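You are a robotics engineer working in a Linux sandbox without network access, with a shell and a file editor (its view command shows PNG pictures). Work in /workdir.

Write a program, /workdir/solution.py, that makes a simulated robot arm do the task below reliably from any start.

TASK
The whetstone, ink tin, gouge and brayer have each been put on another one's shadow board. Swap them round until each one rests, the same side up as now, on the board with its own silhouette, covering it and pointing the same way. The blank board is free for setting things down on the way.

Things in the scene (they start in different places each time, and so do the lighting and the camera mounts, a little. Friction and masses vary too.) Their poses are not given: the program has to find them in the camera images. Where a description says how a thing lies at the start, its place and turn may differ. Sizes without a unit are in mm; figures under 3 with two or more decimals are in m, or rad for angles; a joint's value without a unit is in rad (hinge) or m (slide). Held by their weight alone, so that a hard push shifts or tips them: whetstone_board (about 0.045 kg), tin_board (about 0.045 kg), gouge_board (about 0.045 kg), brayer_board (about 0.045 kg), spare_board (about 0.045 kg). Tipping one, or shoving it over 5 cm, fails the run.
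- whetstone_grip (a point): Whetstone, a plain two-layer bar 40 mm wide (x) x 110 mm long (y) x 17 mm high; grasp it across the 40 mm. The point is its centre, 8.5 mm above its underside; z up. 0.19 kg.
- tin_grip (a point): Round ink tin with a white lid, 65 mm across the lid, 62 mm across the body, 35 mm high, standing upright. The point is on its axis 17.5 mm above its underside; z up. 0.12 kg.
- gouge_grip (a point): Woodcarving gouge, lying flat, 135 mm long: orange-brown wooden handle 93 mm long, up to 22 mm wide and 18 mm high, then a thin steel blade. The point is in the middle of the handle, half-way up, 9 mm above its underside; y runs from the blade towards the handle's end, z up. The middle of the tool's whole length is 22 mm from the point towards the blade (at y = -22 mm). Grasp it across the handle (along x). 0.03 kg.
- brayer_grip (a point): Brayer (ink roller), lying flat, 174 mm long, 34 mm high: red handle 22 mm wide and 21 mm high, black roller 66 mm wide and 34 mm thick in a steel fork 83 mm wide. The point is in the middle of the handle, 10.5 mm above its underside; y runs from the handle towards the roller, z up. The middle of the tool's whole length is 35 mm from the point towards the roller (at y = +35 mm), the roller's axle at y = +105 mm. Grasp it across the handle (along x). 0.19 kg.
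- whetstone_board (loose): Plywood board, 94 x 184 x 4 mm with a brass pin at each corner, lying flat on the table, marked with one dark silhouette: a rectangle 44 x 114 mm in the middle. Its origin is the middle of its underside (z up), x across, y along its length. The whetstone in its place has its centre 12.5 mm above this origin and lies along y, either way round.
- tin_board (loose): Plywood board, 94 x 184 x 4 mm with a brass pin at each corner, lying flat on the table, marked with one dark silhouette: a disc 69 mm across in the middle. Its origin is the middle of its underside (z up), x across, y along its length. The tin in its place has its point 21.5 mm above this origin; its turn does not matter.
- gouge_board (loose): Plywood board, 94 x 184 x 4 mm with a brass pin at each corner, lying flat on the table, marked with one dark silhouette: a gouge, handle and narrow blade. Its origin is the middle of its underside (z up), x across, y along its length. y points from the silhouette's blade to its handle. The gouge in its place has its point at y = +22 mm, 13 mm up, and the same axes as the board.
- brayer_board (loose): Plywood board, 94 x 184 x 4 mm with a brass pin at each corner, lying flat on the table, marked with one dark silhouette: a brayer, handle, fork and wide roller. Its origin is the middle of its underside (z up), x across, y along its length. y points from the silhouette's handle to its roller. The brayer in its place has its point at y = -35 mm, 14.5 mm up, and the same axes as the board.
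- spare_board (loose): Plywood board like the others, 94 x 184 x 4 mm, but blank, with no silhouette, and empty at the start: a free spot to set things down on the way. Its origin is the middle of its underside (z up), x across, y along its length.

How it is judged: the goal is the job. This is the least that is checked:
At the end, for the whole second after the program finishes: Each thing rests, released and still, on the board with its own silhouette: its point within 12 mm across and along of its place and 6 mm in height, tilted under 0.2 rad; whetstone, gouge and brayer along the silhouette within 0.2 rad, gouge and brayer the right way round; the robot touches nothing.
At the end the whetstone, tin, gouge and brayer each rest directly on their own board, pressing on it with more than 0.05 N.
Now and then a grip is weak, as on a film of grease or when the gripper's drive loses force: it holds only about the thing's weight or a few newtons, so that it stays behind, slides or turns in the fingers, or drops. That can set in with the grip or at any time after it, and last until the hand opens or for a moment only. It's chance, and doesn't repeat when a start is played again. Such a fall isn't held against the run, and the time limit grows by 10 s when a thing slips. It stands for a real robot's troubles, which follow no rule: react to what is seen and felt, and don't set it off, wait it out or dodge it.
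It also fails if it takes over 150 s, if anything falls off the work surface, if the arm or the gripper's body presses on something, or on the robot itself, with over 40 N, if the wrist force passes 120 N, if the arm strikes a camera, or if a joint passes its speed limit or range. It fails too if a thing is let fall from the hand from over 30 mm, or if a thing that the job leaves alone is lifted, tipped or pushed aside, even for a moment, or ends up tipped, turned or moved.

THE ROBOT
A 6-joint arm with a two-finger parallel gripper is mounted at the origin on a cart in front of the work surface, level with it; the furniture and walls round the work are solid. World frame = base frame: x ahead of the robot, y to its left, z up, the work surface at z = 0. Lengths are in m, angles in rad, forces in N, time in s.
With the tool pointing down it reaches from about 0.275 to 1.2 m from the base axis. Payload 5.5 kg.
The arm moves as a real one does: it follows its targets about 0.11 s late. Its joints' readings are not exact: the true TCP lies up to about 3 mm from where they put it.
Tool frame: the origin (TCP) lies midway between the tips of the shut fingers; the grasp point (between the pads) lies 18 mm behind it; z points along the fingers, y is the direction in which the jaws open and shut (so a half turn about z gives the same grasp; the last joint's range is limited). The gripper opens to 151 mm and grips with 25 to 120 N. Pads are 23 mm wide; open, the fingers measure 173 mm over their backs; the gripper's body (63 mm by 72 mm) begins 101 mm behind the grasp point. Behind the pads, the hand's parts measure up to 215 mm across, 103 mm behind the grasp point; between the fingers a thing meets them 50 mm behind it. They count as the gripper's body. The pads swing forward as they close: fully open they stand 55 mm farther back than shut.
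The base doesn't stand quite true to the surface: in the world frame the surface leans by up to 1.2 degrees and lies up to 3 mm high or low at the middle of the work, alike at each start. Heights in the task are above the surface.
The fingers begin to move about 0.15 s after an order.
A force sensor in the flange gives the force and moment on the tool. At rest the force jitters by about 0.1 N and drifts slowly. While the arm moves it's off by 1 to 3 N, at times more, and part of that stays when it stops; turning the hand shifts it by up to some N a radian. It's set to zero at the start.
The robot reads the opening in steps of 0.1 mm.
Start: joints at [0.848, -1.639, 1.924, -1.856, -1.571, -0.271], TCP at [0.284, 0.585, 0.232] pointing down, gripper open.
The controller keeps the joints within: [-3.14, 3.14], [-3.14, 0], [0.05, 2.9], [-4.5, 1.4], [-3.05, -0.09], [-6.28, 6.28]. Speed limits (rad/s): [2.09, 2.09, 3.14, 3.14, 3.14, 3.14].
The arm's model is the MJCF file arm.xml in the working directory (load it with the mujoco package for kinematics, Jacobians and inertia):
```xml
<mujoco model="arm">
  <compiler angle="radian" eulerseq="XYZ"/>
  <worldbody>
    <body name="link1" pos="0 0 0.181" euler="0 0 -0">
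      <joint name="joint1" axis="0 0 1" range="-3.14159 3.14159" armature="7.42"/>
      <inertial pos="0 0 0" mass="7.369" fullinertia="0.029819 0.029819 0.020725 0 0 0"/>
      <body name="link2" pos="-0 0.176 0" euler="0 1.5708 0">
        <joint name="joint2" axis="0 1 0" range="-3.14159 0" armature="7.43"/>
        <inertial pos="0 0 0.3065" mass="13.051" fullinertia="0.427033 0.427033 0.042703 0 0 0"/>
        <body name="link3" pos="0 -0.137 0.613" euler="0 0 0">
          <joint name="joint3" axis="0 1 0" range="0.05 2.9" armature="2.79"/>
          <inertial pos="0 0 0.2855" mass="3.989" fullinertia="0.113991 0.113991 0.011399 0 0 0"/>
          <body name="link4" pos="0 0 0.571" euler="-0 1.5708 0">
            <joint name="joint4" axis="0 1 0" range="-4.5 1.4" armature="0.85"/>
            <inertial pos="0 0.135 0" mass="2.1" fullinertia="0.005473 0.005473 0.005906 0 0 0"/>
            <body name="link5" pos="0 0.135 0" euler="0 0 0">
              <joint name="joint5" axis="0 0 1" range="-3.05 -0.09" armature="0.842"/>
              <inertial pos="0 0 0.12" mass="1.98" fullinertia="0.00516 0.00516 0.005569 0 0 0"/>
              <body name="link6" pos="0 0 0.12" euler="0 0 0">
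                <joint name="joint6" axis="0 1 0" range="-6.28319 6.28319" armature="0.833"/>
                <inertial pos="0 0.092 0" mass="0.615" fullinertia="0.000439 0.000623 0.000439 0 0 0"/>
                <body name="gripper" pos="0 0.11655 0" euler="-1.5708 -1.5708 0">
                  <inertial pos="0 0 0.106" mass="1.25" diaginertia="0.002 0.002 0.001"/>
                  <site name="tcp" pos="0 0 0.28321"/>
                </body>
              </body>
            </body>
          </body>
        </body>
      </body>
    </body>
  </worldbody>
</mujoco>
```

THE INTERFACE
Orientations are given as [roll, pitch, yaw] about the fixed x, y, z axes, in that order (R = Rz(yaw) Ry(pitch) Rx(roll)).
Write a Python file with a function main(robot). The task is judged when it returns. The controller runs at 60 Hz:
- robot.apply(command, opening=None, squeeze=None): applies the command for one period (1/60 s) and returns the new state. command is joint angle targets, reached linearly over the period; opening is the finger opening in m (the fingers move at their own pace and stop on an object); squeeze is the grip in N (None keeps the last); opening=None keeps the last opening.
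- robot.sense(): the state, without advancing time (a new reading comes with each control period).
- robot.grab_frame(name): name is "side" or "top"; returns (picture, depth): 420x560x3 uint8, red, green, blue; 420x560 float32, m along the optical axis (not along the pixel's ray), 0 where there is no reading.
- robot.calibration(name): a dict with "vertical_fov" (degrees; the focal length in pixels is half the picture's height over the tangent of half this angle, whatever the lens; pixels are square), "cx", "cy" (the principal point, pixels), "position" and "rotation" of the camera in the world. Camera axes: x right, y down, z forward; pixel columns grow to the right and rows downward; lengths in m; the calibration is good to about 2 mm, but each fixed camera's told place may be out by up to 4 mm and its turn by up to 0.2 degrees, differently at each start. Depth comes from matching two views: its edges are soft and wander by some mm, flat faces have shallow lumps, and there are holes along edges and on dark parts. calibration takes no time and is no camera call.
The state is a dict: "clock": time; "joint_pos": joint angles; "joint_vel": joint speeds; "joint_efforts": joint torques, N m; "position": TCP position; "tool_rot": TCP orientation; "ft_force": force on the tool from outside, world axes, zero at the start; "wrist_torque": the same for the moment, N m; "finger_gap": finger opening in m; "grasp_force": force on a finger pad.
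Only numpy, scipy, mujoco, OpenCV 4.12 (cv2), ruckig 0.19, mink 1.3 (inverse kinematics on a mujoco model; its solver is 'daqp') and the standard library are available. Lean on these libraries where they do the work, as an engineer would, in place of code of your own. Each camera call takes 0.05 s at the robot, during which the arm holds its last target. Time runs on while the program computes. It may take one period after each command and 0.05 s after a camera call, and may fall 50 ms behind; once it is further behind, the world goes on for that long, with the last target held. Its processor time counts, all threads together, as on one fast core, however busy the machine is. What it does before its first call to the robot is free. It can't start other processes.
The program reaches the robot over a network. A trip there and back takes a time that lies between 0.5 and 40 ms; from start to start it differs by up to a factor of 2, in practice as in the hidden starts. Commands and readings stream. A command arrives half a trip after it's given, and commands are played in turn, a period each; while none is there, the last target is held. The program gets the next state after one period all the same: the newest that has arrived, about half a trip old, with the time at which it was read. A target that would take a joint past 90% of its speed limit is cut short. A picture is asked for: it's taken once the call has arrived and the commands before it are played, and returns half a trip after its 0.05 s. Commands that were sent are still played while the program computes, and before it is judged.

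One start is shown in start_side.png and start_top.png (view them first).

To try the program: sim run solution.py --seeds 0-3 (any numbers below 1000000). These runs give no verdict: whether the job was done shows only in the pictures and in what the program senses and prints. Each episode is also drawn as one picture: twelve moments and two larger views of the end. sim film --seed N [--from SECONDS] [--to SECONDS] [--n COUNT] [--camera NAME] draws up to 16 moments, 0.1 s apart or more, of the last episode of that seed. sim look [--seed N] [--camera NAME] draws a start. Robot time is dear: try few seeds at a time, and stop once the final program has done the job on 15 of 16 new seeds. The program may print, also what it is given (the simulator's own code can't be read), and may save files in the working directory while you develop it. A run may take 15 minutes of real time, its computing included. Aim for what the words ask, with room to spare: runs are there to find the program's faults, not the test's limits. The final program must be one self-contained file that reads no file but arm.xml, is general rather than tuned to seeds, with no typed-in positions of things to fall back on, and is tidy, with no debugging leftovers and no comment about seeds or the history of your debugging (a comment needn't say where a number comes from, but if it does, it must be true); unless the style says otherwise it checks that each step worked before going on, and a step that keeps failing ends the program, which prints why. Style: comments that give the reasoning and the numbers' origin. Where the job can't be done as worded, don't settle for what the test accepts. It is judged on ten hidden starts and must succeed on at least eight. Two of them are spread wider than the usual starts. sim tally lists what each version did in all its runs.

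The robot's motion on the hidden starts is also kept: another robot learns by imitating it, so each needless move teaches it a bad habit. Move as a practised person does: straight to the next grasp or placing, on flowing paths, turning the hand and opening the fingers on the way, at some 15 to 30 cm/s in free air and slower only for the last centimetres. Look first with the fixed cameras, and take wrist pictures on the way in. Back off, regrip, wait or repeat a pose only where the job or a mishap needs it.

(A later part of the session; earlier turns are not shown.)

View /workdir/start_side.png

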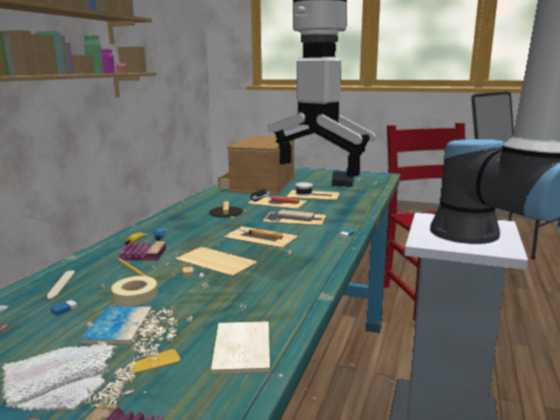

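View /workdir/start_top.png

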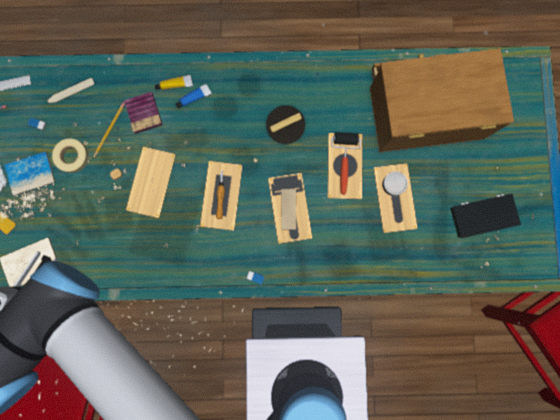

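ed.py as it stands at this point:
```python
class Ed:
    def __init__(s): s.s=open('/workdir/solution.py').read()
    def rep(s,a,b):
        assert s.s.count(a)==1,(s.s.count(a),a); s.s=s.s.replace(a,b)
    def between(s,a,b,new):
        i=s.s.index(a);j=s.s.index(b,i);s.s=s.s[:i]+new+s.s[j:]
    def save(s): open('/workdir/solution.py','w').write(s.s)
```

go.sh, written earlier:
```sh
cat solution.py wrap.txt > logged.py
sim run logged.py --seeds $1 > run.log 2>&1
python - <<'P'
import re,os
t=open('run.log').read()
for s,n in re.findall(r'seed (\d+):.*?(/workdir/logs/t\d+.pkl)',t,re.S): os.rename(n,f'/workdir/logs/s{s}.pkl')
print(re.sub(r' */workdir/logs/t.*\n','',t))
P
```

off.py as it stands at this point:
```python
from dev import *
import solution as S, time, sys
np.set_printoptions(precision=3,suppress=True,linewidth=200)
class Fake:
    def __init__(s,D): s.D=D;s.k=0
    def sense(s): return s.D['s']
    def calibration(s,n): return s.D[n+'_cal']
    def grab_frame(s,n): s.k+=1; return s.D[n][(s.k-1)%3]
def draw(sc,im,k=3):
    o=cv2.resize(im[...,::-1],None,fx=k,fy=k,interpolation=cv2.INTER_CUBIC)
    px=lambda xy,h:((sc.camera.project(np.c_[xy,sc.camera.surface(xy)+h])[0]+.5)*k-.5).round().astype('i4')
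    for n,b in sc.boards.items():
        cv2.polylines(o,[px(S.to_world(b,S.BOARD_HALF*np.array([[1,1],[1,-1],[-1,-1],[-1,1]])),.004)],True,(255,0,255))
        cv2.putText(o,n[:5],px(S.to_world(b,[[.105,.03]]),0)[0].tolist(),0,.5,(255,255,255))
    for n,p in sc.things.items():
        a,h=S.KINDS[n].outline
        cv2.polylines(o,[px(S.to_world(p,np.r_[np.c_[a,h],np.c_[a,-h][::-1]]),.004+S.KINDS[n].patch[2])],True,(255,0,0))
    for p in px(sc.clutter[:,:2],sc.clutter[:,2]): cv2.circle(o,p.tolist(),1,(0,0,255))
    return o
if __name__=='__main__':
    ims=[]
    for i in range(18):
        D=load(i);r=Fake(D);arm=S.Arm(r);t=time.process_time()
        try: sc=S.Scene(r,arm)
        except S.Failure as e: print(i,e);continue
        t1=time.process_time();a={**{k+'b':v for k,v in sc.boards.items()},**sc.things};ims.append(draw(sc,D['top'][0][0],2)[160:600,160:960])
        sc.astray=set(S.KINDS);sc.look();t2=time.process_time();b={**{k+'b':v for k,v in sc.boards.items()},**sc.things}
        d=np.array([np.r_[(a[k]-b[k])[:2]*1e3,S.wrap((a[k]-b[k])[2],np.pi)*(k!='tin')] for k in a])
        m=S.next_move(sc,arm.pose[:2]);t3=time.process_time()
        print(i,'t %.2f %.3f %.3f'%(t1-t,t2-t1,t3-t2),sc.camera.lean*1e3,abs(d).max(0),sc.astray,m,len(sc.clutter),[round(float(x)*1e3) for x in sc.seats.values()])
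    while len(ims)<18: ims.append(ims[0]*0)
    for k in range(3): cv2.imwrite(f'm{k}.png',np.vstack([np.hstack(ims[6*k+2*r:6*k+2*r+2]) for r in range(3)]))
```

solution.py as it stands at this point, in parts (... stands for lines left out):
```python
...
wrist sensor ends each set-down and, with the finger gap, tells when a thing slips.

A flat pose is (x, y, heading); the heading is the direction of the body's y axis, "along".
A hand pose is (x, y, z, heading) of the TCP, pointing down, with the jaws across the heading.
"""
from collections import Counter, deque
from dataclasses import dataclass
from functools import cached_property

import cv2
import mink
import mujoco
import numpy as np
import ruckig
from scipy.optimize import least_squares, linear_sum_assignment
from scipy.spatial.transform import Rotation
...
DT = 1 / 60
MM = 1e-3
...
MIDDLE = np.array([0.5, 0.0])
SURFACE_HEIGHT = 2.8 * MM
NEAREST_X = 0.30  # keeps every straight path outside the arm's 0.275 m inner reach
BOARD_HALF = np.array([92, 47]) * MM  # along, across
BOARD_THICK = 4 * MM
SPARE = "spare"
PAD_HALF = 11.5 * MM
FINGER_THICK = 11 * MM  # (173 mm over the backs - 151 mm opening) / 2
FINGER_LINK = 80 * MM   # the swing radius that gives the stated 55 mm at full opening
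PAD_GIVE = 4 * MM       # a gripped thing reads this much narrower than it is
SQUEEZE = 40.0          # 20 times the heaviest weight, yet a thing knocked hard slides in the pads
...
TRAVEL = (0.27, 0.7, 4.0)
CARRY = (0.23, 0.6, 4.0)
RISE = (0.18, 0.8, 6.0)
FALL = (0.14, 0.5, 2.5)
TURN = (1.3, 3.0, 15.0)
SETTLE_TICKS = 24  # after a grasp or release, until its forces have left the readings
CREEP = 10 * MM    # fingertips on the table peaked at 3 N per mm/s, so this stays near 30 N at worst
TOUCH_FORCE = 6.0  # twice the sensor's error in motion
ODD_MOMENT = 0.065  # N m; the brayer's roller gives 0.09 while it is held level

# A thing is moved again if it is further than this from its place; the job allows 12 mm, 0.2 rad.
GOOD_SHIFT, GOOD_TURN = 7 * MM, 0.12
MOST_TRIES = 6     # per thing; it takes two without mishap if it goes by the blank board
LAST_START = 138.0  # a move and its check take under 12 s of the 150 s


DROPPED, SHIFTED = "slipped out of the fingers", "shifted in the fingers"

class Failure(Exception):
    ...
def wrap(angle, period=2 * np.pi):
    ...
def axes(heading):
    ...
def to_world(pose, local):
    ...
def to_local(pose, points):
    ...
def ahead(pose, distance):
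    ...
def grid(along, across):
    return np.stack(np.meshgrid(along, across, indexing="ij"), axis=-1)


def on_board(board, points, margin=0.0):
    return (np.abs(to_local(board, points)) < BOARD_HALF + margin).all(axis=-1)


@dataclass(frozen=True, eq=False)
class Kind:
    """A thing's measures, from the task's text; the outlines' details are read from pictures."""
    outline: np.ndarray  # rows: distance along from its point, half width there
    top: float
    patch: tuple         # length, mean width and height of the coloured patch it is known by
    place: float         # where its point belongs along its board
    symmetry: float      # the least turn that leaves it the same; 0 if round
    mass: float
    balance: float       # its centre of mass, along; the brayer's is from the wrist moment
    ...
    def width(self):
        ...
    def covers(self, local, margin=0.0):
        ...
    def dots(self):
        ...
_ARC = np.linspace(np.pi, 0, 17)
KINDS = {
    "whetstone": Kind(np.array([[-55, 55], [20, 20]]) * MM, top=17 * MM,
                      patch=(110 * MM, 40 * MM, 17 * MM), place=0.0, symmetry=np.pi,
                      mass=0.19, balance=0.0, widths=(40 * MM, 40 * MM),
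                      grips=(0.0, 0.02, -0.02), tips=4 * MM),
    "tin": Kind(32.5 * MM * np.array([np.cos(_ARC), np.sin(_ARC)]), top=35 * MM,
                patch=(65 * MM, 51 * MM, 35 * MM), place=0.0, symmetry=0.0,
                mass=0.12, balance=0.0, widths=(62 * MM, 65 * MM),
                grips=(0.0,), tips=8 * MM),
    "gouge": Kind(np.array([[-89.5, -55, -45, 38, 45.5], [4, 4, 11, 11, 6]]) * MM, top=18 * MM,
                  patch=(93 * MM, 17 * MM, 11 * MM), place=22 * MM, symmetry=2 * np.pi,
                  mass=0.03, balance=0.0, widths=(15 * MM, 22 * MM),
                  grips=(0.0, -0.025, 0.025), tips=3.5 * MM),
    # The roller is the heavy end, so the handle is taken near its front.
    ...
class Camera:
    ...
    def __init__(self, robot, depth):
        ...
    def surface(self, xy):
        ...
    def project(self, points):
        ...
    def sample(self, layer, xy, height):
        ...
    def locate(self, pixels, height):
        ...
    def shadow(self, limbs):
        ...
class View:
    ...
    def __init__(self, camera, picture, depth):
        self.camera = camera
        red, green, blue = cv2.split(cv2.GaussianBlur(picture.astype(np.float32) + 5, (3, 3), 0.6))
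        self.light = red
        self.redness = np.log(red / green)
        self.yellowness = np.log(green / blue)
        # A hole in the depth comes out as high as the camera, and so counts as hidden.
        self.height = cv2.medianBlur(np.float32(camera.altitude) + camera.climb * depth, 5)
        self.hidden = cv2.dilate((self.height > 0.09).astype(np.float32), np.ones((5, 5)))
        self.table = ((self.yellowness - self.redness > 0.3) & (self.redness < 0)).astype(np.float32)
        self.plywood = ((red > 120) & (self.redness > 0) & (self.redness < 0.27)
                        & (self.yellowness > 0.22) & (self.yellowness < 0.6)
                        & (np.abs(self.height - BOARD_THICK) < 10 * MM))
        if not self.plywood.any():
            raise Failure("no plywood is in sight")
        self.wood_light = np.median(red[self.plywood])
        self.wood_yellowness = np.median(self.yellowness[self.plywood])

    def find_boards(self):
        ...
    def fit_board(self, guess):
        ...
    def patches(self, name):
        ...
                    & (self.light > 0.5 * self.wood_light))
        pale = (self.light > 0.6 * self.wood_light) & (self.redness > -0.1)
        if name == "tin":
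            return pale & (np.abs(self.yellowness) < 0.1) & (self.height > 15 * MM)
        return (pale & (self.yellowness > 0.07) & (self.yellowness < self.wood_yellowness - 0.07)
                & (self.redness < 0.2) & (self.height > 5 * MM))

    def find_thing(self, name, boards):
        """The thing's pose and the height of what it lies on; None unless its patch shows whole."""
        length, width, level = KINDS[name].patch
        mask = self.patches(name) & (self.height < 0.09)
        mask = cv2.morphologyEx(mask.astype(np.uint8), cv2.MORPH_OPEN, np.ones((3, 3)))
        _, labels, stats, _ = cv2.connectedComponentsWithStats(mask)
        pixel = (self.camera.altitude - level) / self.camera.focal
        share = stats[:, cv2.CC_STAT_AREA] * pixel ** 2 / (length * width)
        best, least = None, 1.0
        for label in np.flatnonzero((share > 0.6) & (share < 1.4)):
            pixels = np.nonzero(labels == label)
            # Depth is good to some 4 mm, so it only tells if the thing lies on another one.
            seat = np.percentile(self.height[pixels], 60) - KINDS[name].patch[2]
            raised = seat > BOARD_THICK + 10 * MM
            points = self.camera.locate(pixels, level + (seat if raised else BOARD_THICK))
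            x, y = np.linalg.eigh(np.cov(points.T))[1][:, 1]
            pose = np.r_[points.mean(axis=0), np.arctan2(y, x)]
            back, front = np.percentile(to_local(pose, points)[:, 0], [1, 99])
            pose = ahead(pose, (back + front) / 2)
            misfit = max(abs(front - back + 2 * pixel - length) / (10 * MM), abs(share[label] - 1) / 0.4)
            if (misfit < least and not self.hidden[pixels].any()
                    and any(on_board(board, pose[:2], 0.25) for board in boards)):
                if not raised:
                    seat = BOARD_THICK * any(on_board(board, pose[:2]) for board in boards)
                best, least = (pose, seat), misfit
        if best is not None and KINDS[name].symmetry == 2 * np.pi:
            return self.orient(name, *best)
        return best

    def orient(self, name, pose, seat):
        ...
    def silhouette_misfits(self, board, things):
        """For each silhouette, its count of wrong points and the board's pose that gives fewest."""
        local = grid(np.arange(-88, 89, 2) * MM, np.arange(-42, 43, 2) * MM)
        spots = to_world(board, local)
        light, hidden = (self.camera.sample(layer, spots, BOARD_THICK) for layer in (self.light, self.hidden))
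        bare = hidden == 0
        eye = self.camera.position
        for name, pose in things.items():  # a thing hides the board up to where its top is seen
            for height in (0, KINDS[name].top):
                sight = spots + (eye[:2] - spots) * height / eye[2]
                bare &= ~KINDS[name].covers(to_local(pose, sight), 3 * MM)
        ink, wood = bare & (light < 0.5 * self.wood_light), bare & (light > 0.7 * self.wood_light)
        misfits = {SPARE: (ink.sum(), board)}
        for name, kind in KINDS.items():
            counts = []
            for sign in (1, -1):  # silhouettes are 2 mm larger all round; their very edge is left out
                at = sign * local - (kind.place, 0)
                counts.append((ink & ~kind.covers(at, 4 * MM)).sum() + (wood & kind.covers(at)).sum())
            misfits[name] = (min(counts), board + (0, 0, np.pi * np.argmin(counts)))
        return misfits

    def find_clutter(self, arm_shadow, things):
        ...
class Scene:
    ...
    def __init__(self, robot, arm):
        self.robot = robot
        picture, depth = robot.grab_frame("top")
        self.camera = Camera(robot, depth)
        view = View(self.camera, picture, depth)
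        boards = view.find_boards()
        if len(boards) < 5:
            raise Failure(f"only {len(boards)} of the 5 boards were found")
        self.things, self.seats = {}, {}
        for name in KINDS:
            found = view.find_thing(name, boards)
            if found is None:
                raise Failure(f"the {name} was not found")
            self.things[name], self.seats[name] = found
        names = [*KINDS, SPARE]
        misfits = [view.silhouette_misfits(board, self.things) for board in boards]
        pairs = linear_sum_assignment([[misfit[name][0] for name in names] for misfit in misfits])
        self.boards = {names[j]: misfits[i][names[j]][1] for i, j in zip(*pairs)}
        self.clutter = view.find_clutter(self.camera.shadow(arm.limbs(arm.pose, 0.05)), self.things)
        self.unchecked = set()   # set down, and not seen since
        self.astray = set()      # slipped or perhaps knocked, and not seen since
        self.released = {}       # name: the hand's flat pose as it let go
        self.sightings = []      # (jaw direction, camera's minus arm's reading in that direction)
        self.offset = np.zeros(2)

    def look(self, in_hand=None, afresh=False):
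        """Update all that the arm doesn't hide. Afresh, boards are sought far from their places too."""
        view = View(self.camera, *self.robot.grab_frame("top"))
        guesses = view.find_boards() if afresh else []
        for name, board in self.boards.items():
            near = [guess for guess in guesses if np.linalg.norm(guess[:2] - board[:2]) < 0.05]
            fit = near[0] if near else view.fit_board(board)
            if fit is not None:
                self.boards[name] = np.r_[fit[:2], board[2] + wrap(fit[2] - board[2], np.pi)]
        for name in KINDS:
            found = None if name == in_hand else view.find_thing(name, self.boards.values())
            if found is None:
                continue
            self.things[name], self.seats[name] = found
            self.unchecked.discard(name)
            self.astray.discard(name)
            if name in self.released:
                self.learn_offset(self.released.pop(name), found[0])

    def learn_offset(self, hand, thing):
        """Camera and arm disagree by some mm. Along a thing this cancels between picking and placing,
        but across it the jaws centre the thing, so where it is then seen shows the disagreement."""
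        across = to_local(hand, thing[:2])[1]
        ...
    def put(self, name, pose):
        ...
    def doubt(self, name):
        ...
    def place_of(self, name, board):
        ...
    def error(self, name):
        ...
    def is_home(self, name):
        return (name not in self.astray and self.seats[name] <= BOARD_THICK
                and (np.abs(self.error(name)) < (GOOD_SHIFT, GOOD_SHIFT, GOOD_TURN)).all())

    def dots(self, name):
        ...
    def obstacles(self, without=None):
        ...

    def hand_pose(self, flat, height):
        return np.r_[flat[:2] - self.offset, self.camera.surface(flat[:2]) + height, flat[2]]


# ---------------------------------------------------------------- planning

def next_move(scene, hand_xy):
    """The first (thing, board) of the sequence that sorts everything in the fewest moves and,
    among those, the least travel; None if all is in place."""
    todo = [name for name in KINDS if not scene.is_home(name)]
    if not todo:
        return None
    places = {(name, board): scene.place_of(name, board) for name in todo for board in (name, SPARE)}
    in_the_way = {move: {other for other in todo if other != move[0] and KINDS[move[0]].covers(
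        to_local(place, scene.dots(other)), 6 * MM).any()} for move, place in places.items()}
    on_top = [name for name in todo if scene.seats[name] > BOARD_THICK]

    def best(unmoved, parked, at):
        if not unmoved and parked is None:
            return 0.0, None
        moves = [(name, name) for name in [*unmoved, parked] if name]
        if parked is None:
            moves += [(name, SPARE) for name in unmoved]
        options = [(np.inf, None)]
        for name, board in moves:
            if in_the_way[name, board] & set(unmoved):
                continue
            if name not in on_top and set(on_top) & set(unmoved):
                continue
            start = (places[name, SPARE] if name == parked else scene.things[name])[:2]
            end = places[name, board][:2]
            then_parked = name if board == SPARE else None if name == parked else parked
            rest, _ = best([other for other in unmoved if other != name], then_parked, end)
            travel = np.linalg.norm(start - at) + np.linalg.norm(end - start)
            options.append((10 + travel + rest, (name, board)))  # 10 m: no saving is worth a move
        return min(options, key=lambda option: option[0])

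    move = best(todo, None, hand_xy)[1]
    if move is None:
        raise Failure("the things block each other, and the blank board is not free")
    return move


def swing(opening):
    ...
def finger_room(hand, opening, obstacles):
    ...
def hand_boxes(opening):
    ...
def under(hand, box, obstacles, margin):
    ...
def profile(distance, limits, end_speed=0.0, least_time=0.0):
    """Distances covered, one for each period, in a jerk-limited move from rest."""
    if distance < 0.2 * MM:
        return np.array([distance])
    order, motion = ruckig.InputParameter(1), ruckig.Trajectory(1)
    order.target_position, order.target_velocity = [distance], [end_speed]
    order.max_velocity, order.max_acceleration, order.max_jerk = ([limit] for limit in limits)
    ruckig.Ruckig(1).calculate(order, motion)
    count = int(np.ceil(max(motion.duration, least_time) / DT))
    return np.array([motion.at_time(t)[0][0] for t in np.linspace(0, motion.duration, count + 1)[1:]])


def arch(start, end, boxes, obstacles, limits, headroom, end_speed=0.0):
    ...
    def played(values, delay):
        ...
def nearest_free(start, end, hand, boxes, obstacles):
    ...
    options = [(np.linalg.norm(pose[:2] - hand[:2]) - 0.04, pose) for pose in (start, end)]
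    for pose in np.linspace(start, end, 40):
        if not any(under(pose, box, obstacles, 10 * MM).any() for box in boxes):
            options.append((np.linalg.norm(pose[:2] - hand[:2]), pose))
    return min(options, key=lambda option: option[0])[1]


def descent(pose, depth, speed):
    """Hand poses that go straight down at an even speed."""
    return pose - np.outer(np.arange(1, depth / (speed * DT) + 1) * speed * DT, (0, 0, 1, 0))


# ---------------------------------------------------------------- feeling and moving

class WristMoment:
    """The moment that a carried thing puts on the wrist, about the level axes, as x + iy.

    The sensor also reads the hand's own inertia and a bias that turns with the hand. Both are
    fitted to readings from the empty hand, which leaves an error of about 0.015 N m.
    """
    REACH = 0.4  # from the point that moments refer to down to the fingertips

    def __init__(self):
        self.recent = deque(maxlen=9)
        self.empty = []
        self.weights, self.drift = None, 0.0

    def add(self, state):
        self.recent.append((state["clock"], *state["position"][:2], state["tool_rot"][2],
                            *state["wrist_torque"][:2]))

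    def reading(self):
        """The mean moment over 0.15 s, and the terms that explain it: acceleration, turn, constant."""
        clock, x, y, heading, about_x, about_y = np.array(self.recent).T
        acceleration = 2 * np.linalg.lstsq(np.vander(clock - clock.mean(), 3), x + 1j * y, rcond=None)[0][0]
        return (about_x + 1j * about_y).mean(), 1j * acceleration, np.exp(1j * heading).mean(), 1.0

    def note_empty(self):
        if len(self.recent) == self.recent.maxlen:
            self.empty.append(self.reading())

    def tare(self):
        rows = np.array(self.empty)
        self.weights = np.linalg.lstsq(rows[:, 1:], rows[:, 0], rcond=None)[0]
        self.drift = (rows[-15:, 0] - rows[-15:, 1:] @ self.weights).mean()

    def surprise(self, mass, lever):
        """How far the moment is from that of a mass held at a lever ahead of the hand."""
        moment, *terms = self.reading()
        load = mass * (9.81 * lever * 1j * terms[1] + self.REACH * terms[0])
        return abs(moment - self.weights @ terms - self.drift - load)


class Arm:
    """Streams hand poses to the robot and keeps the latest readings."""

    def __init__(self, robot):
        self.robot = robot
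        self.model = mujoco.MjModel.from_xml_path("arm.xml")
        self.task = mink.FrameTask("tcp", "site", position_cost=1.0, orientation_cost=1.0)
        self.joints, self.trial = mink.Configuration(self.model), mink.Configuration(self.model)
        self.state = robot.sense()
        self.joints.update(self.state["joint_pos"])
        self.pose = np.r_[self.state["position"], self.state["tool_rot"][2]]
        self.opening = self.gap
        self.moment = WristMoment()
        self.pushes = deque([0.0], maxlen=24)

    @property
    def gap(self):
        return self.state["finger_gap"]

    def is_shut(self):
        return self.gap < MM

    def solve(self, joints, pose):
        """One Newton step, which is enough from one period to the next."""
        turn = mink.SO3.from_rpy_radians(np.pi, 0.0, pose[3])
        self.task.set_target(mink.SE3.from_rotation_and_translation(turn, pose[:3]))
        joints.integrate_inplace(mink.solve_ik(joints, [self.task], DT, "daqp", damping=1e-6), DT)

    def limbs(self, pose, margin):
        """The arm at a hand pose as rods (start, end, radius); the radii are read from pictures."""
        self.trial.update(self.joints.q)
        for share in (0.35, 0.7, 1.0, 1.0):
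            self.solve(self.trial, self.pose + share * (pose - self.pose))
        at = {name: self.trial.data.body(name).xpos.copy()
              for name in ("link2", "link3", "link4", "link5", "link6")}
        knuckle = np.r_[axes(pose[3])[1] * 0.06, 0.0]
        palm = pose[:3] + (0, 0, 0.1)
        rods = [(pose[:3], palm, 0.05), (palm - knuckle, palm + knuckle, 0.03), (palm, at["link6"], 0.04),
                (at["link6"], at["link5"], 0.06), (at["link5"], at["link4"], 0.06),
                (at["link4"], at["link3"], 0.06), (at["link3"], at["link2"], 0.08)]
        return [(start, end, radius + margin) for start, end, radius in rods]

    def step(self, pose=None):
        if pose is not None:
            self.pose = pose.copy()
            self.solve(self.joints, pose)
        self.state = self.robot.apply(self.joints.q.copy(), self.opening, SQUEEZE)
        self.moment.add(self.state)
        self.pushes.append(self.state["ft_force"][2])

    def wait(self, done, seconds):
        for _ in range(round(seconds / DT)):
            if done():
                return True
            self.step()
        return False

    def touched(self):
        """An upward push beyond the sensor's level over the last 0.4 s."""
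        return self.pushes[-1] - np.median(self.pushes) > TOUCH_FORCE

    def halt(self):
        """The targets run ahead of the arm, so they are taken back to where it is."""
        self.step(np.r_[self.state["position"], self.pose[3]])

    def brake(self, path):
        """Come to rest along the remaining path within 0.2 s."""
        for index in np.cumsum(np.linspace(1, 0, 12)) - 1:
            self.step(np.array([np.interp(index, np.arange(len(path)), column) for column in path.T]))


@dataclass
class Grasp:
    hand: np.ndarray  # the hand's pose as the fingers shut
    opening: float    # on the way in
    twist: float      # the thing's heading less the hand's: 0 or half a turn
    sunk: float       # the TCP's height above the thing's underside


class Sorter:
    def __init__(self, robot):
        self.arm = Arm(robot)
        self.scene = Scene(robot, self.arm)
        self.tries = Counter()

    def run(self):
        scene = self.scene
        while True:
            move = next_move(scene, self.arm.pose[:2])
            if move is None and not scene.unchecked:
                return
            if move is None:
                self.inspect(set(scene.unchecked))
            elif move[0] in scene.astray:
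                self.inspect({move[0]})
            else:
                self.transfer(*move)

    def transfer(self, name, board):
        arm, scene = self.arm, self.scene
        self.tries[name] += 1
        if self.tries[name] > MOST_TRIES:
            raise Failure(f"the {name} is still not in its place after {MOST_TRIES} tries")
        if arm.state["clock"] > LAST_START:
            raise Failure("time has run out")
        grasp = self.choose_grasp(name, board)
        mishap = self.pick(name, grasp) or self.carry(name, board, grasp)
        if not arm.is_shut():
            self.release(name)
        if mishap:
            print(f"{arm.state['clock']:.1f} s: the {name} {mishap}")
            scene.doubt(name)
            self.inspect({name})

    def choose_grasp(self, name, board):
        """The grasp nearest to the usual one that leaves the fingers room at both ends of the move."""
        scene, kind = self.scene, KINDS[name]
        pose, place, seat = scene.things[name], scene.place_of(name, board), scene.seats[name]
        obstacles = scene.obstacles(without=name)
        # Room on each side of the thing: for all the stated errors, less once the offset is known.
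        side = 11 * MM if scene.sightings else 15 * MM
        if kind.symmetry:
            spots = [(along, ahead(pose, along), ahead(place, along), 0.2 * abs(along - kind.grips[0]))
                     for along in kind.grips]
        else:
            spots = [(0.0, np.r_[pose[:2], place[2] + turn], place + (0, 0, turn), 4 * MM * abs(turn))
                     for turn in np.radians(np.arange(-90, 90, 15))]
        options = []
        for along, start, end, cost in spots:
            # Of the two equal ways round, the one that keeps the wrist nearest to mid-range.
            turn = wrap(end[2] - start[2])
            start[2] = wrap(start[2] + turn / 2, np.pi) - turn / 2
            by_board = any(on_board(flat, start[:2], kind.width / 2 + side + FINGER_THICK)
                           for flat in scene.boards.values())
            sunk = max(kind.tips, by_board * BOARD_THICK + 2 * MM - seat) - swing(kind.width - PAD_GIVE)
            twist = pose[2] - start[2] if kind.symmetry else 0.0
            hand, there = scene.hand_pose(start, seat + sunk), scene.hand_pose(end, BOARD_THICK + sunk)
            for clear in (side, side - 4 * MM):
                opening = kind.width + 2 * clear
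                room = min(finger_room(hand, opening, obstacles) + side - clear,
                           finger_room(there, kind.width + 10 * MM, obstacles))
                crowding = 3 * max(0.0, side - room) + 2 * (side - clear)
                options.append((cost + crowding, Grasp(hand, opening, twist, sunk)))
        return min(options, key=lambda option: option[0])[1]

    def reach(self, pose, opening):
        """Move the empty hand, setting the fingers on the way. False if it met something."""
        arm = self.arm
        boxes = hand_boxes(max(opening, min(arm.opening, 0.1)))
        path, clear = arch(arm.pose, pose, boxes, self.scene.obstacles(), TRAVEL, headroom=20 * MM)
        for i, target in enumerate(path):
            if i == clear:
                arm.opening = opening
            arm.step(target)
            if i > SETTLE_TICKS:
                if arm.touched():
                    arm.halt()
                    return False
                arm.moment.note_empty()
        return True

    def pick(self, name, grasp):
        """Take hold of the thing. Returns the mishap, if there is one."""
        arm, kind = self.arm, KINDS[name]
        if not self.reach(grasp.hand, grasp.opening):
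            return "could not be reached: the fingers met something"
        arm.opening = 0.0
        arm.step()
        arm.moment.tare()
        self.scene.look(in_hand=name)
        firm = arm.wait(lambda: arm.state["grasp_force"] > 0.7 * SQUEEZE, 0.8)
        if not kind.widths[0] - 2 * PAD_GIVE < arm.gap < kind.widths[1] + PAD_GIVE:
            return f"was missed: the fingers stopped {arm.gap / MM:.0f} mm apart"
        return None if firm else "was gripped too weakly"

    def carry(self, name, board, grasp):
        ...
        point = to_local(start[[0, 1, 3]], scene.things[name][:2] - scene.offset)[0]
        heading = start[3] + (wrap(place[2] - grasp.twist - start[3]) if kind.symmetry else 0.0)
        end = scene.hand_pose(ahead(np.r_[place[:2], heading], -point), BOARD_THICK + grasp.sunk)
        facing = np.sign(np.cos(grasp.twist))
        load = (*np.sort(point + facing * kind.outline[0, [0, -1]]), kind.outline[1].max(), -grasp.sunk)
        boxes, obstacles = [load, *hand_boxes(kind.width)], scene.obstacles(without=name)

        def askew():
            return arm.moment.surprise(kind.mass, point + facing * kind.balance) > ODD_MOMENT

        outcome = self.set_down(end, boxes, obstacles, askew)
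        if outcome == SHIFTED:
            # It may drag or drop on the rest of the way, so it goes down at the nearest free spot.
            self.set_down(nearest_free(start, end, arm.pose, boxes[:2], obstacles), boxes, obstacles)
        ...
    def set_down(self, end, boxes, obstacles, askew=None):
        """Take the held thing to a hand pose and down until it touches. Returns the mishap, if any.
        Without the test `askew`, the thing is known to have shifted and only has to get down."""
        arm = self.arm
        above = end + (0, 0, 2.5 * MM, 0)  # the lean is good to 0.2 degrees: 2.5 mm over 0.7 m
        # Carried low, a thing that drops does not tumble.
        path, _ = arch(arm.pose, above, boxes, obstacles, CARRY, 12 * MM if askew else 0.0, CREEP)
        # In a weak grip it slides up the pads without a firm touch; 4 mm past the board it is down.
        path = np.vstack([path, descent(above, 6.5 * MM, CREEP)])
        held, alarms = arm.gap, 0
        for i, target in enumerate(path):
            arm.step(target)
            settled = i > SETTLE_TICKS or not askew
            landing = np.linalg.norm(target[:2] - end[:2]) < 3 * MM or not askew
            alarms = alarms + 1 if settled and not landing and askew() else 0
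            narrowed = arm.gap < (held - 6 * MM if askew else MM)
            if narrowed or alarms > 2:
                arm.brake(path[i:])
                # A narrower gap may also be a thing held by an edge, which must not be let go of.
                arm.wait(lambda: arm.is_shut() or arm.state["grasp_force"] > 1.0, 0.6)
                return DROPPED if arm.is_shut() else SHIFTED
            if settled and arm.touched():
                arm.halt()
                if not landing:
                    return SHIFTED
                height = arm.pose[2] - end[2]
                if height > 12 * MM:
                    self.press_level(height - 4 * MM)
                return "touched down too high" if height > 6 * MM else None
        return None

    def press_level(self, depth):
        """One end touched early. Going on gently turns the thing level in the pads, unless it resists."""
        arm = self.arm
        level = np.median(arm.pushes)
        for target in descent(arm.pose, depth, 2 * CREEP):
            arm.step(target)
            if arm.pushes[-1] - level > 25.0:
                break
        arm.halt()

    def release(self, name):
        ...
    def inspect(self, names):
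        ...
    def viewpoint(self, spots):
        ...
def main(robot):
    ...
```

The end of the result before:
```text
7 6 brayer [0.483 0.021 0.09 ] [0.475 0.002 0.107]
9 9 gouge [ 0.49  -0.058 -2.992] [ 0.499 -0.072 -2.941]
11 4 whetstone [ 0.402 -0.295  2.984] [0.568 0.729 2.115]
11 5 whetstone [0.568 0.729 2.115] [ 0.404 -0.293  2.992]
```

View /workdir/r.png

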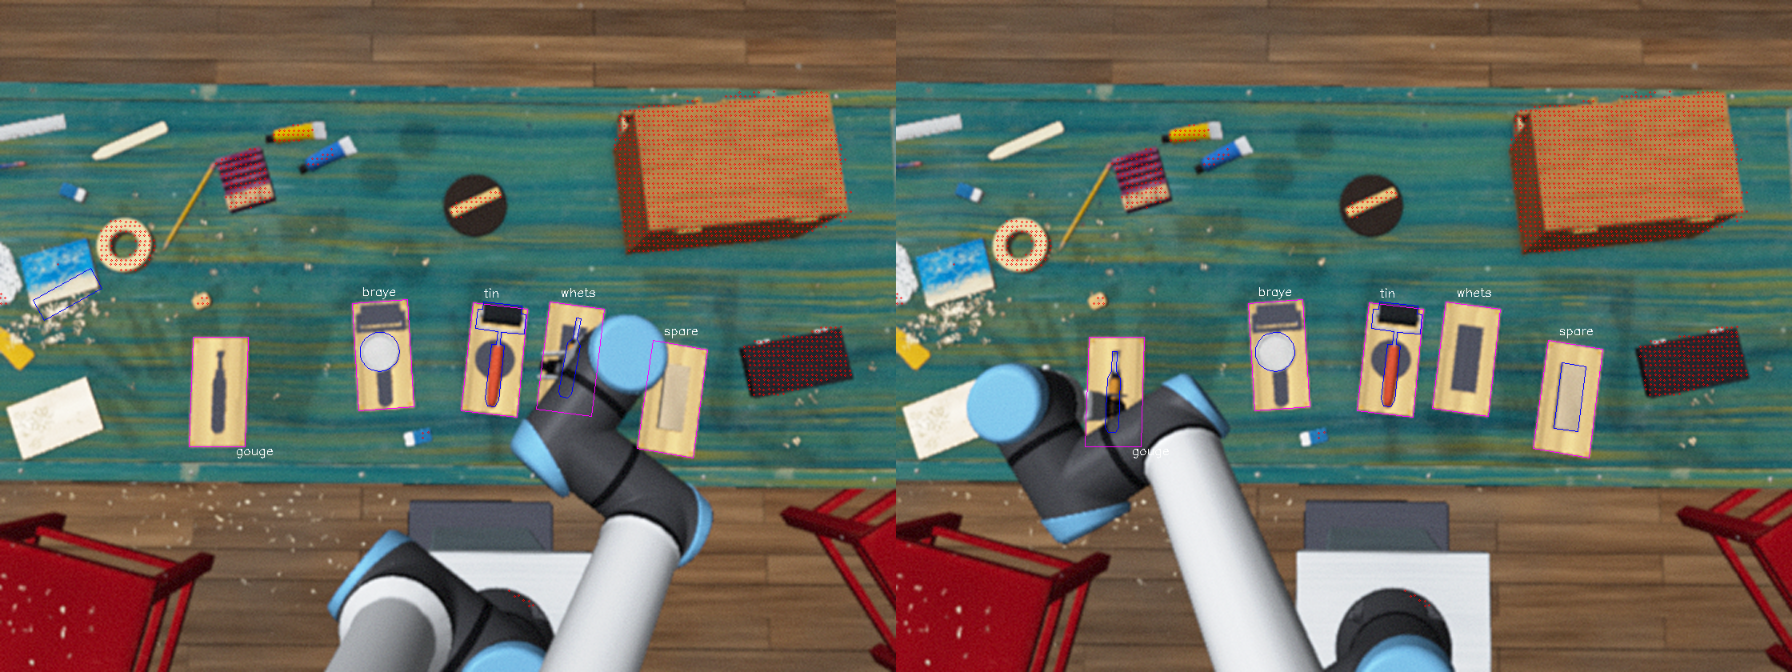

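```bash
cd /workdir; python - <<'E'
from ed import Ed
e=Ed();rep=e.rep
rep("""TOUCH_FORCE = 6.0  # twice the sensor's error in motion
ODD_MOMENT = 0.065  # N m; the brayer's roller gives 0.09 while it is held level
""","""GENTLE = 30 * MM   # for a descent that may meet something sooner than planned
TOUCH_FORCE = 6.0  # twice the sensor's error in motion
ODD_MOMENT = 0.1   # N m: a drag of 0.25 N at the fingertips; free carries read up to 0.07
""")
rep("GOOD_SHIFT, GOOD_TURN = 7 * MM","GOOD_SHIFT, GOOD_TURN = 8 * MM")
rep('''    def find_thing(self, name, boards):
        """The thing's pose and the height of what it lies on; None unless its patch shows whole."""''',
'''    def find_thing(self, name, boards, spots, reach):
        """The thing's pose and the height of what it lies on; None unless its patch shows whole,
        within reach of one of the spots."""''')
rep('''            # Depth is good to some 4 mm, so it only tells if the thing lies on another one.
            seat = np.percentile(self.height[pixels], 60) - KINDS[name].patch[2]
''','''            # Depth is good to some 4 mm: enough to rule out flat look-alikes, such as a picture,
            # and to tell if the thing lies on another one.
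            seat = np.percentile(self.height[pixels], 60) - level
            if seat < -7 * MM or self.hidden[pixels].any():
                continue
''')
rep('''            if (misfit < least and not self.hidden[pixels].any()
                    and any(on_board(board, pose[:2], 0.25) for board in boards)):
''','''            if misfit < least and any(np.linalg.norm(pose[:2] - spot[:2]) < reach for spot in spots):
''')
rep('''        """For each silhouette, its count of wrong points and the board's pose that gives fewest."""''','''        """For each silhouette, how many points disagree with it: as the board is posed, and reversed."""''')
rep("misfits = {SPARE: (ink.sum(), board)}","misfits = {SPARE: [ink.sum()] * 2}")
rep("            counts = []\n","            misfits[name] = []\n")
rep('''                counts.append((ink & ~kind.covers(at, 4 * MM)).sum() + (wood & kind.covers(at)).sum())
            misfits[name] = (min(counts), board + (0, 0, np.pi * np.argmin(counts)))
''','''                misfits[name].append((ink & ~kind.covers(at, 4 * MM)).sum() + (wood & kind.covers(at)).sum())
''')
rep("view.find_thing(name, boards)","view.find_thing(name, boards, boards, 0.1)")
e.between("        pairs = linear_sum_assignment","        self.clutter =",'''        costs = np.array([[min(misfit[name]) for name in names] for misfit in misfits])
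        for i, board in enumerate(boards):  # the blank board starts empty
            costs[i, -1] += 100 * any(on_board(board, pose[:2]) for pose in self.things.values())
        self.boards = {names[j]: boards[i] + (0, 0, np.pi * np.argmin(misfits[i][names[j]]))
                       for i, j in zip(*linear_sum_assignment(costs))}
''')
e.between("        for name in KINDS:\n            found = None if","            if found is None:\n                continue",'''        for name in KINDS:
            if name == in_hand:
                continue
            reach = 0.35 if name in self.astray else 0.08
            found = view.find_thing(name, self.boards.values(), [self.things[name]], reach)
''')
rep('''                self.learn_offset(self.released.pop(name), found[0])
''','''                self.learn_offset(self.released.pop(name), found[0])
        # The gouge's slim silhouette is the one that a thing can nearly hide, so it is read again.
        as_posed, reversed_ = view.silhouette_misfits(self.boards["gouge"], self.things)["gouge"]
        if reversed_ < as_posed / 2 - 20:
            self.boards["gouge"][2] += np.pi
''')
rep("return (name not in self.astray and self.seats[name] <= BOARD_THICK","return (self.seats[name] <= BOARD_THICK")
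rep("def next_move(scene, hand_xy):","def next_move(scene, hand_xy, urgent):")
rep('''among those, the least travel; None if all is in place."""''','''among those, the least travel; None if all is in place. The urgent thing, which slipped and
    may lie on another, goes first if it can."""''')
rep("    on_top = [name for name in todo if scene.seats[name] > BOARD_THICK]\n","")
rep("""            if name not in on_top and set(on_top) & set(unmoved):
                continue
""","")
rep("""            options.append((10 + travel + rest, (name, board)))  # 10 m: no saving is worth a move
""","""            penalty = 10.0 + 5.0 * (urgent in unmoved and name != urgent)  # both outweigh any travel
            options.append((penalty + travel + rest, (name, board)))
""")
rep("next_move(scene, self.arm.pose[:2])","next_move(scene, self.arm.pose[:2], self.slipped)")
rep("""        self.scene = Scene(robot, self.arm)
        self.tries = Counter()
""",'''        self.scene = self.survey(robot)
        self.tries = Counter()
        self.slipped = None

    def survey(self, robot):
        """The first look. If something is missing, the arm may hide it, and moves further aside."""
        arm = self.arm
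        for _ in range(2):
            try:
                return Scene(robot, arm)
            except Failure as reason:
                print(f"Looking again: {reason}.")
            start = arm.pose
            for distance in profile(0.1, TRAVEL):
                arm.step(start + (0, np.copysign(distance, start[1]), 0, 0))
        return Scene(robot, arm)
''')
rep("        if mishap:\n","        self.slipped = name if mishap else None\n        if mishap:\n")
rep("def descent(",'''def resample(path, indices):
    return np.column_stack([np.interp(indices, np.arange(len(path)), column) for column in path.T])


def eased(path, level):
    """The same path, slowed so that it descends gently below a level."""
    allowed = np.sqrt(GENTLE ** 2 + 2 * FALL[1] * np.maximum(path[1:, 2] - level, 0))
    ticks = np.r_[0, np.cumsum(np.maximum(1, -np.diff(path[:, 2]) / (allowed * DT)))]
    return resample(path, np.interp(np.arange(ticks[-1] + 1), ticks, np.arange(len(path))))


def descent(''')
e.between('        """Come to rest along','\n\n@dataclass\nclass Grasp','''        """Come to rest along the remaining path within 0.2 s, going no lower."""
        lowest = self.state["position"][2]
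        for pose in resample(path, np.cumsum(np.linspace(1, 0, 12)) - 1):
            pose[2] = max(pose[2], lowest)
            self.step(pose)
''')
rep("""    sunk: float       # the TCP's height above the thing's underside
""","""    sunk: float       # the TCP's height above the thing's underside
    awkward: bool     # hemmed in or lying on something: the fingers may touch on the way in
""")
rep("                options.append((cost + crowding, Grasp(hand, opening, twist, sunk)))",
"""                awkward = room < 8 * MM or seat > BOARD_THICK
                options.append((cost + crowding, Grasp(hand, opening, twist, sunk, awkward)))""")
rep("def reach(self, pose, opening):","def reach(self, pose, opening, gently=False):")
rep("""        for i, target in enumerate(path):
            if i == clear:""","""        if gently:
            path = eased(path, pose[2] + 35 * MM)
        for i, target in enumerate(path):
            if i == clear:""")
rep("self.reach(grasp.hand, grasp.opening)","self.reach(grasp.hand, grasp.opening, grasp.awkward)")
rep('arm.state["grasp_force"] > 0.7 * SQUEEZE, 0.8)','arm.is_firm(), 0.8)')
rep("lambda: arm.is_firm()","arm.is_firm")
rep("""    def is_shut(self):""","""    def is_firm(self):
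        return self.state["grasp_force"] > 0.8 * SQUEEZE

    def is_shut(self):""")
e.between("\n        def askew():","    def press_level",'''        lever = point + facing * kind.balance

        def askew():
            """A thing held well off its balance swings down as soon as the grip weakens."""
            return (abs(lever) > 15 * MM and kind.mass > 0.1 and not arm.is_firm()
                    or arm.moment.surprise(kind.mass, lever) > ODD_MOMENT)

        slack = kind.top - kind.tips  # how far it can slide down the pads and still be held
        outcome = self.set_down(end, boxes, obstacles, slack, askew)
        if outcome == SHIFTED:
            # It may drag or drop on the rest of the way, so it goes down at the nearest free spot.
            spot = nearest_free(start, end, arm.pose, boxes[:2], obstacles)
            outcome = self.set_down(spot, boxes, obstacles, slack) or SHIFTED
        scene.put(name, np.r_[to_world(arm.pose[[0, 1, 3]], (point, 0)), arm.pose[3] + grasp.twist])
        return outcome

    def set_down(self, end, boxes, obstacles, slack, askew=None):
        """Take the held thing to a hand pose and down until it touches. Returns the mishap, if any.
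        Without the test `askew`, the thing is known to have shifted and only has to get down."""
        arm, shifted = self.arm, askew is None
        above = end + (0, 0, 2.5 * MM, 0)  # the lean is good to 0.2 degrees: 2.5 mm over 0.7 m
        # Carried low, a thing that drops is unlikely to tumble.
        path, _ = arch(arm.pose, above, boxes, obstacles, CARRY, 0.0 if shifted else 12 * MM, CREEP)
        # In a weak grip it slides up the pads without a firm touch; 4 mm past the board it is down.
        path = np.vstack([path, descent(above, 6.5 * MM, CREEP)])
        held, alarms, wary = arm.gap, 0, False
        for tick in count():
            if not wary and (shifted or not arm.is_firm()):  # it may hang lower now
                path, wary = eased(path, end[2] + slack), True
            arm.step(path[0])
            if len(path) == 1:
                return None
            path = path[1:]
            settled = shifted or tick > SETTLE_TICKS
            landing = shifted or np.linalg.norm(arm.pose[:2] - end[:2]) < 3 * MM
            alarms = alarms + 1 if settled and not landing and askew() else 0
            slipping = arm.gap < held - 6 * MM and not (shifted and arm.is_firm())
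            if slipping or alarms > 2:
                arm.brake(path)
                # The fingers may have caught it by an edge, and then must not let go in the air.
                arm.wait(lambda: arm.is_shut() or arm.state["grasp_force"] > 1.0, 0.6)
                if arm.is_shut():
                    return DROPPED
                if shifted:
                    return self.set_down(end, boxes, obstacles, slack)
                return SHIFTED
            if settled and arm.touched():
                arm.halt()
                if not landing:
                    return SHIFTED
                if arm.pose[2] > end[2] + 15 * MM:
                    self.press_level(arm.pose[2] - end[2] - 4 * MM)
                    return "touched down far too high"
                return None

''')
rep("slipping = arm.gap < held - 6 * MM and not (shifted and arm.is_firm())\n            if slipping or alarms > 2:","if arm.gap < max(held - 6 * MM, MM) or alarms > 2:")
rep("from functools import cached_property\n","from functools import cached_property\nfrom itertools import count\n")
rep("""    count = int(np.ceil(max(motion.duration, least_time) / DT))
""","""    ticks = int(np.ceil(max(motion.duration, least_time) / DT))
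""")
rep("motion.duration, count + 1)","motion.duration, ticks + 1)")
e.save()
E
sed -i 's/S.next_move(sc,arm.pose\[:2\])/S.next_move(sc,arm.pose[:2],None)/' off.py
cat > stress.py <<'E'
from off import *
import copy
# margins of the silhouette reading, and the first look under other lighting
ref={}
for i in range(18):
    D=load(i);r=Fake(D);arm=S.Arm(r);sc=S.Scene(r,arm);ref[i]=sc;v=S.View(sc.camera,*D['top'][0])
    out=[]
    for n,b in sc.boards.items():
        m=v.silhouette_misfits(b,sc.things);out.append(f"{n[:3]} {m[n][0]}/{m[n][1] if n in('gouge','brayer') else '-'}/{min(min(m[k]) for k in m if k!=n)}")
    print(i,sorted(out))
for g in [(.6,.6,.6),(.75,.75,.75),(1.12,1.12,1.12),(1.2,1.2,1.2),(1.05,1,.94),(.95,1,1.06),(1,1.05,1),(1,.95,1)]:
    bad=[];worst=0
    for i in range(18):
        D=load(i);D['top']=[(np.clip(a*np.array(g),0,255).astype('u1'),d) for a,d in D['top'][1:]*2];r=Fake(D)
        try: sc=S.Scene(r,S.Arm(r))
        except S.Failure as e: bad.append((i,str(e)));continue
        for a,b in((sc.things,ref[i].things),(sc.boards,ref[i].boards)):
            for n in a:
                worst=max(worst,np.linalg.norm((a[n]-b[n])[:2]))
                if n in('gouge','brayer') and abs(S.wrap(a[n][2]-b[n][2]))>.05: bad.append((i,n,'turn'))
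    print(g,round(worst*1e3,1),bad)
E
python stress.py
```

```text
0 ['bra 37/866/526', 'gou 0/121/149', 'spa 0/-/577', 'tin 0/-/319', 'whe 0/-/181']
1 ['bra 11/880/513', 'gou 0/99/175', 'spa 0/-/577', 'tin 0/-/226', 'whe 0/-/160']
2 ['bra 18/905/595', 'gou 0/138/166', 'spa 0/-/577', 'tin 0/-/259', 'whe 0/-/195']
3 ['bra 22/1026/548', 'gou 0/10/35', 'spa 0/-/577', 'tin 0/-/217', 'whe 0/-/218']
4 ['bra 64/1132/718', 'gou 0/18/28', 'spa 0/-/577', 'tin 0/-/192', 'whe 0/-/196']
5 ['bra 9/949/639', 'gou 1/115/171', 'spa 0/-/577', 'tin 0/-/316', 'whe 0/-/124']
6 ['bra 29/1115/715', 'gou 0/12/39', 'spa 0/-/577', 'tin 0/-/244', 'whe 0/-/164']
7 ['bra 65/1128/705', 'gou 0/12/41', 'spa 0/-/577', 'tin 0/-/263', 'whe 0/-/192']
8 ['bra 2/938/631', 'gou 0/106/193', 'spa 0/-/577', 'tin 0/-/284', 'whe 0/-/149']
9 ['bra 47/1154/731', 'gou 0/17/50', 'spa 0/-/577', 'tin 0/-/317', 'whe 0/-/123']
10 ['bra 71/1062/584', 'gou 0/11/36', 'spa 0/-/577', 'tin 2/-/215', 'whe 0/-/173']
11 ['bra 40/1079/635', 'gou 0/12/41', 'spa 0/-/577', 'tin 0/-/270', 'whe 0/-/207']
12 ['bra 23/1118/707', 'gou 0/12/47', 'spa 0/-/577', 'tin 0/-/202', 'whe 0/-/170']
13 ['bra 52/1076/678', 'gou 0/19/44', 'spa 0/-/577', 'tin 0/-/300', 'whe 0/-/115']
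14 ['bra 73/1080/650', 'gou 0/20/32', 'spa 0/-/577', 'tin 0/-/262', 'whe 0/-/178']
15 ['bra 8/926/605', 'gou 0/128/159', 'spa 0/-/577', 'tin 0/-/285', 'whe 0/-/161']
16 ['bra 25/935/571', 'gou 0/133/161', 'spa 0/-/577', 'tin 0/-/297', 'whe 0/-/140']
17 ['bra 18/934/608', 'gou 0/127/166', 'spa 0/-/577', 'tin 1/-/191', 'whe 0/-/175']
(0.6, 0.6, 0.6) 1.6 [(6, 'only 4 of the 5 boards were found'), (9, 'only 4 of the 5 boards were found'), (17, 'only 3 of the 5 boards were found')]
(0.75, 0.75, 0.75) 1.6 []
(1.12, 1.12, 1.12) 1.6 []
(1.2, 1.2, 1.2) 1.8 [(1, 'only 4 of the 5 boards were found'), (2, 'only 4 of the 5 boards were found'), (10, 'only 3 of the 5 boards were found'), (16, 'only 3 of the 5 boards were found')]
(1.05, 1, 0.94) 2.3 []
(0.95, 1, 1.06) 1.5 []
(1, 1.05, 1) 1.7 []
(1, 0.95, 1) 1.4 [(9, 'only 4 of the 5 boards were found')]
```

```bash
cd /workdir; python - <<'E'
from ed import Ed
e=Ed()
e.rep("((red > 120) & (self.redness > 0) & (self.redness < 0.27)\n                        & (self.yellowness > 0.22)","((red > 100) & (self.redness > -0.05) & (self.redness < 0.27)\n                        & (self.yellowness > 0.2)")
e.save()
E
python stress.py | tail -8
cat > inj.txt <<'E'

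_apply=_Rec.apply; _carry=Sorter.carry; _I=dict(on=None,done=set(),left=0)
def _c(self,name,board,grasp):
    _I['on']=(name,self.arm.pose.copy(),self.arm.gap,np.linalg.norm(self.scene.boards[board][:2]-self.arm.pose[:2])) if name in WHO and name not in _I['done'] else None
    o=_carry(self,name,board,grasp); _I['on']=None; return o
Sorter.carry=_c
def _a(s,q,o=None,sq=None):
    if _I['on'] and s.log:
        n,p,g,L=_I['on']
        if np.linalg.norm(s.log[-1][2]['position'][:2]-p[:2])>FRAC*L-.04:
            _I.update(on=None,left=WHO[n][1],o=g+WHO[n][0]); _I['done'].add(n); print('  inject',n,round(s.t,1))
    if _I['left']>0: _I['left']-=1; o=_I['o']
    return _apply(s,q,o,sq)
_Rec.apply=_a
E
sed 's/^cat solution.py wrap.txt > logged.py/(cat solution.py wrap.txt inj.txt; echo "$2") > injected.py/; s/run logged.py/run injected.py/' go.sh > goi.sh
bash goi.sh 12-15 "FRAC=.5; WHO=dict(tin=(.006,12),whetstone=(.006,12),gouge=(.006,12),brayer=(.006,12))"
```

```text
(0.6, 0.6, 0.6) 1.6 []
(0.75, 0.75, 0.75) 1.6 []
(1.12, 1.12, 1.12) 1.6 []
(1.2, 1.2, 1.2) 1.8 []
(1.05, 1, 0.94) 2.3 [(12, 'only 4 of the 5 boards were found')]
(0.95, 1, 1.06) 1.5 []
(1, 1.05, 1) 1.7 []
(1, 0.95, 1) 1.5 [(3, 'only 4 of the 5 boards were found')]
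seed 12: ran (52.76 s, 0.63 s of it while the program computed)
  peaks (forces smoothed over 0.04 s; joint_speed as a share of its limit): {'wrist_N': 16.08, 'joint_speed': 0.4}
  printed:
      inject brayer 3.9
    4.5 s: the brayer slipped out of the fingers
      4.5-6.1 inspect
      0.0-6.1 brayer spare minF 0 sur 0.034 offset [0. 0.] unchecked set()
      inject tin 9.7
    10.5 s: the tin slipped out of the fingers
      10.5-11.9 inspect
      6.1-11.9 tin tin minF 0 sur 0.024 offset [0. 0.] unchecked {'whetstone'}
      11.9-17.6 tin tin minF 42 sur 0.038 offset [0. 0.] unchecked {'tin', 'whetstone'}
      17.6-19.3 inspect
      inject whetstone 22.9
    23.5 s: the whetstone slipped out of the fingers
      23.5-25.1 inspect
      19.3-25.1 whetstone spare minF 0 sur 0.041 offset [-0.1  1.9] unchecked set()
      inject gouge 29.7
    30.4 s: the gouge slipped out of the fingers
      30.4-32.9 inspect
      25.1-32.9 gouge gouge minF 0 sur 0.028 offset [-0.1  1.9] unchecked set()
      32.9-37.2 gouge gouge minF 39 sur 0.046 offset [-0.1  1.9] unchecked {'gouge'}
      37.2-43.5 brayer brayer minF 40 sur 0.065 offset [0.  2.1] unchecked {'brayer'}
      43.5-50.2 whetstone whetstone minF 40 sur 0.073 offset [0.3 2.6] unchecked {'whetstone'}
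      50.2-51.3 inspect
    whetstone: in place to +0.4 mm along, -4.0 mm across, +0.00 rad
    tin: in place to -0.6 mm along, +2.0 mm across, +0.00 rad
    gouge: in place to +1.7 mm along, -0.7 mm across, -0.00 rad
    brayer: in place to -0.1 mm along, +1.5 mm across, +0.00 rad
seed 13: ran (47.28 s, 0.57 s of it while the program computed)
  peaks (forces smoothed over 0.04 s; joint_speed as a share of its limit): {'wrist_N': 65.58, 'joint_speed': 0.33}
  printed:
      inject brayer 4.5
    5.1 s: the brayer slipped out of the fingers
      5.1-6.3 inspect
      0.0-6.3 brayer spare minF 0 sur 0.053 offset [0. 0.] unchecked set()
      6.3-11.0 brayer spare minF 37 sur 0.048 offset [0. 0.] unchecked {'brayer'}
      inject whetstone 15.0
    15.7 s: the whetstone slipped out of the fingers
      15.7-16.9 inspect
      11.0-16.9 whetstone whetstone minF 0 sur 0.038 offset [0.3 4.4] unchecked set()
      16.9-20.5 whetstone whetstone minF 40 sur 0.022 offset [0.3 4.4] unchecked {'whetstone'}
      inject gouge 24.4
    25.1 s: the gouge slipped out of the fingers
      25.1-26.3 inspect
      20.5-26.3 gouge gouge minF 0 sur 0.023 offset [1.1 2.8] unchecked set()
      26.3-30.4 gouge gouge minF 40 sur 0.021 offset [1.1 2.8] unchecked {'gouge'}
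      inject tin 33.3
    34.1 s: the tin touched down far too high
      34.1-35.4 inspect
      30.4-35.4 tin tin minF 0 sur 0.428 offset [1.4 2.5] unchecked set()
      35.4-39.1 tin tin minF 40 sur 0.030 offset [1.4 2.5] unchecked {'tin'}
      39.1-44.4 brayer brayer minF 40 sur 0.038 offset [2. 3.] unchecked {'brayer'}
      44.4-45.8 inspect
    whetstone: in place to +1.0 mm along, +2.8 mm across, -0.00 rad
    tin: in place to -1.1 mm along, +2.2 mm across, +0.00 rad
    gouge: in place to +1.1 mm along, +0.3 mm across, -0.00 rad
    brayer: in place to +0.1 mm along, +0.3 mm across, -0.01 rad
seed 14: ran (50.24 s, 0.42 s of it while the program computed)
  peaks (forces smoothed over 0.04 s; joint_speed as a share of its limit): {'wrist_N': 61.61, 'joint_speed': 0.41}
  printed:
      inject gouge 4.4
    5.0 s: the gouge slipped out of the fingers
      5.0-6.3 inspect
      0.0-6.3 gouge spare minF 0 sur 0.037 offset [0. 0.] unchecked set()
      6.3-10.6 gouge spare minF 39 sur 0.022 offset [0. 0.] unchecked {'gouge'}
      inject tin 14.6
    15.4 s: the tin touched down far too high
      15.4-17.0 inspect
      10.6-17.0 tin tin minF 0 sur 0.510 offset [-0.1  5.3] unchecked set()
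      17.0-20.8 tin tin minF 40 sur 0.023 offset [-0.1  5.3] unchecked {'tin'}
      inject brayer 24.3
    24.8 s: the brayer slipped out of the fingers
      24.8-26.3 inspect
      20.8-26.3 brayer brayer minF 0 sur 0.034 offset [0.  4.8] unchecked set()
      26.3-30.0 brayer brayer minF 40 sur 0.024 offset [0.  4.8] unchecked {'brayer'}
      inject whetstone 35.2
    35.9 s: the whetstone slipped out of the fingers
      35.9-38.8 inspect
      30.0-38.8 whetstone whetstone minF 0 sur 0.027 offset [-0.1  4.5] unchecked set()
      38.8-42.9 whetstone whetstone minF 40 sur 0.030 offset [-0.1  4.5] unchecked {'whetstone'}
      42.9-47.6 gouge gouge minF 39 sur 0.018 offset [-0.   4.4] unchecked {'gouge'}
      47.6-48.8 inspect
    whetstone: in place to +1.2 mm along, +0.2 mm across, +0.01 rad
    tin: in place to -0.1 mm along, -1.4 mm across, +0.00 rad
    gouge: in place to -1.0 mm along, -1.8 mm across, -0.01 rad
    brayer: in place to +1.3 mm along, -1.5 mm across, +0.02 rad
seed 15: ran (15.82 s, 0.42 s of it while the program computed)
  peaks (forces smoothed over 0.04 s; joint_speed as a share of its limit): {'wrist_N': 10.51, 'joint_speed': 0.36}
  printed:
      inject gouge 4.0
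    4.7 s: the gouge slipped out of the fingers
      4.7-5.9 inspect
      0.0-5.9 gouge spare minF 0 sur 0.046 offset [0. 0.] unchecked set()
      inject tin 9.3
    10.3 s: the tin slipped out of the fingers
    Stopped: the tin can't be seen lying the right side up.
seed 12 drawn, picture: /workdir/pics/film_39_12.png
seed 13 drawn, picture: /workdir/pics/film_39_13.png
seed 14 drawn, picture: /workdir/pics/film_39_14.png
seed 15 drawn, picture: /workdir/pics/film_39_15.png
4 run
```

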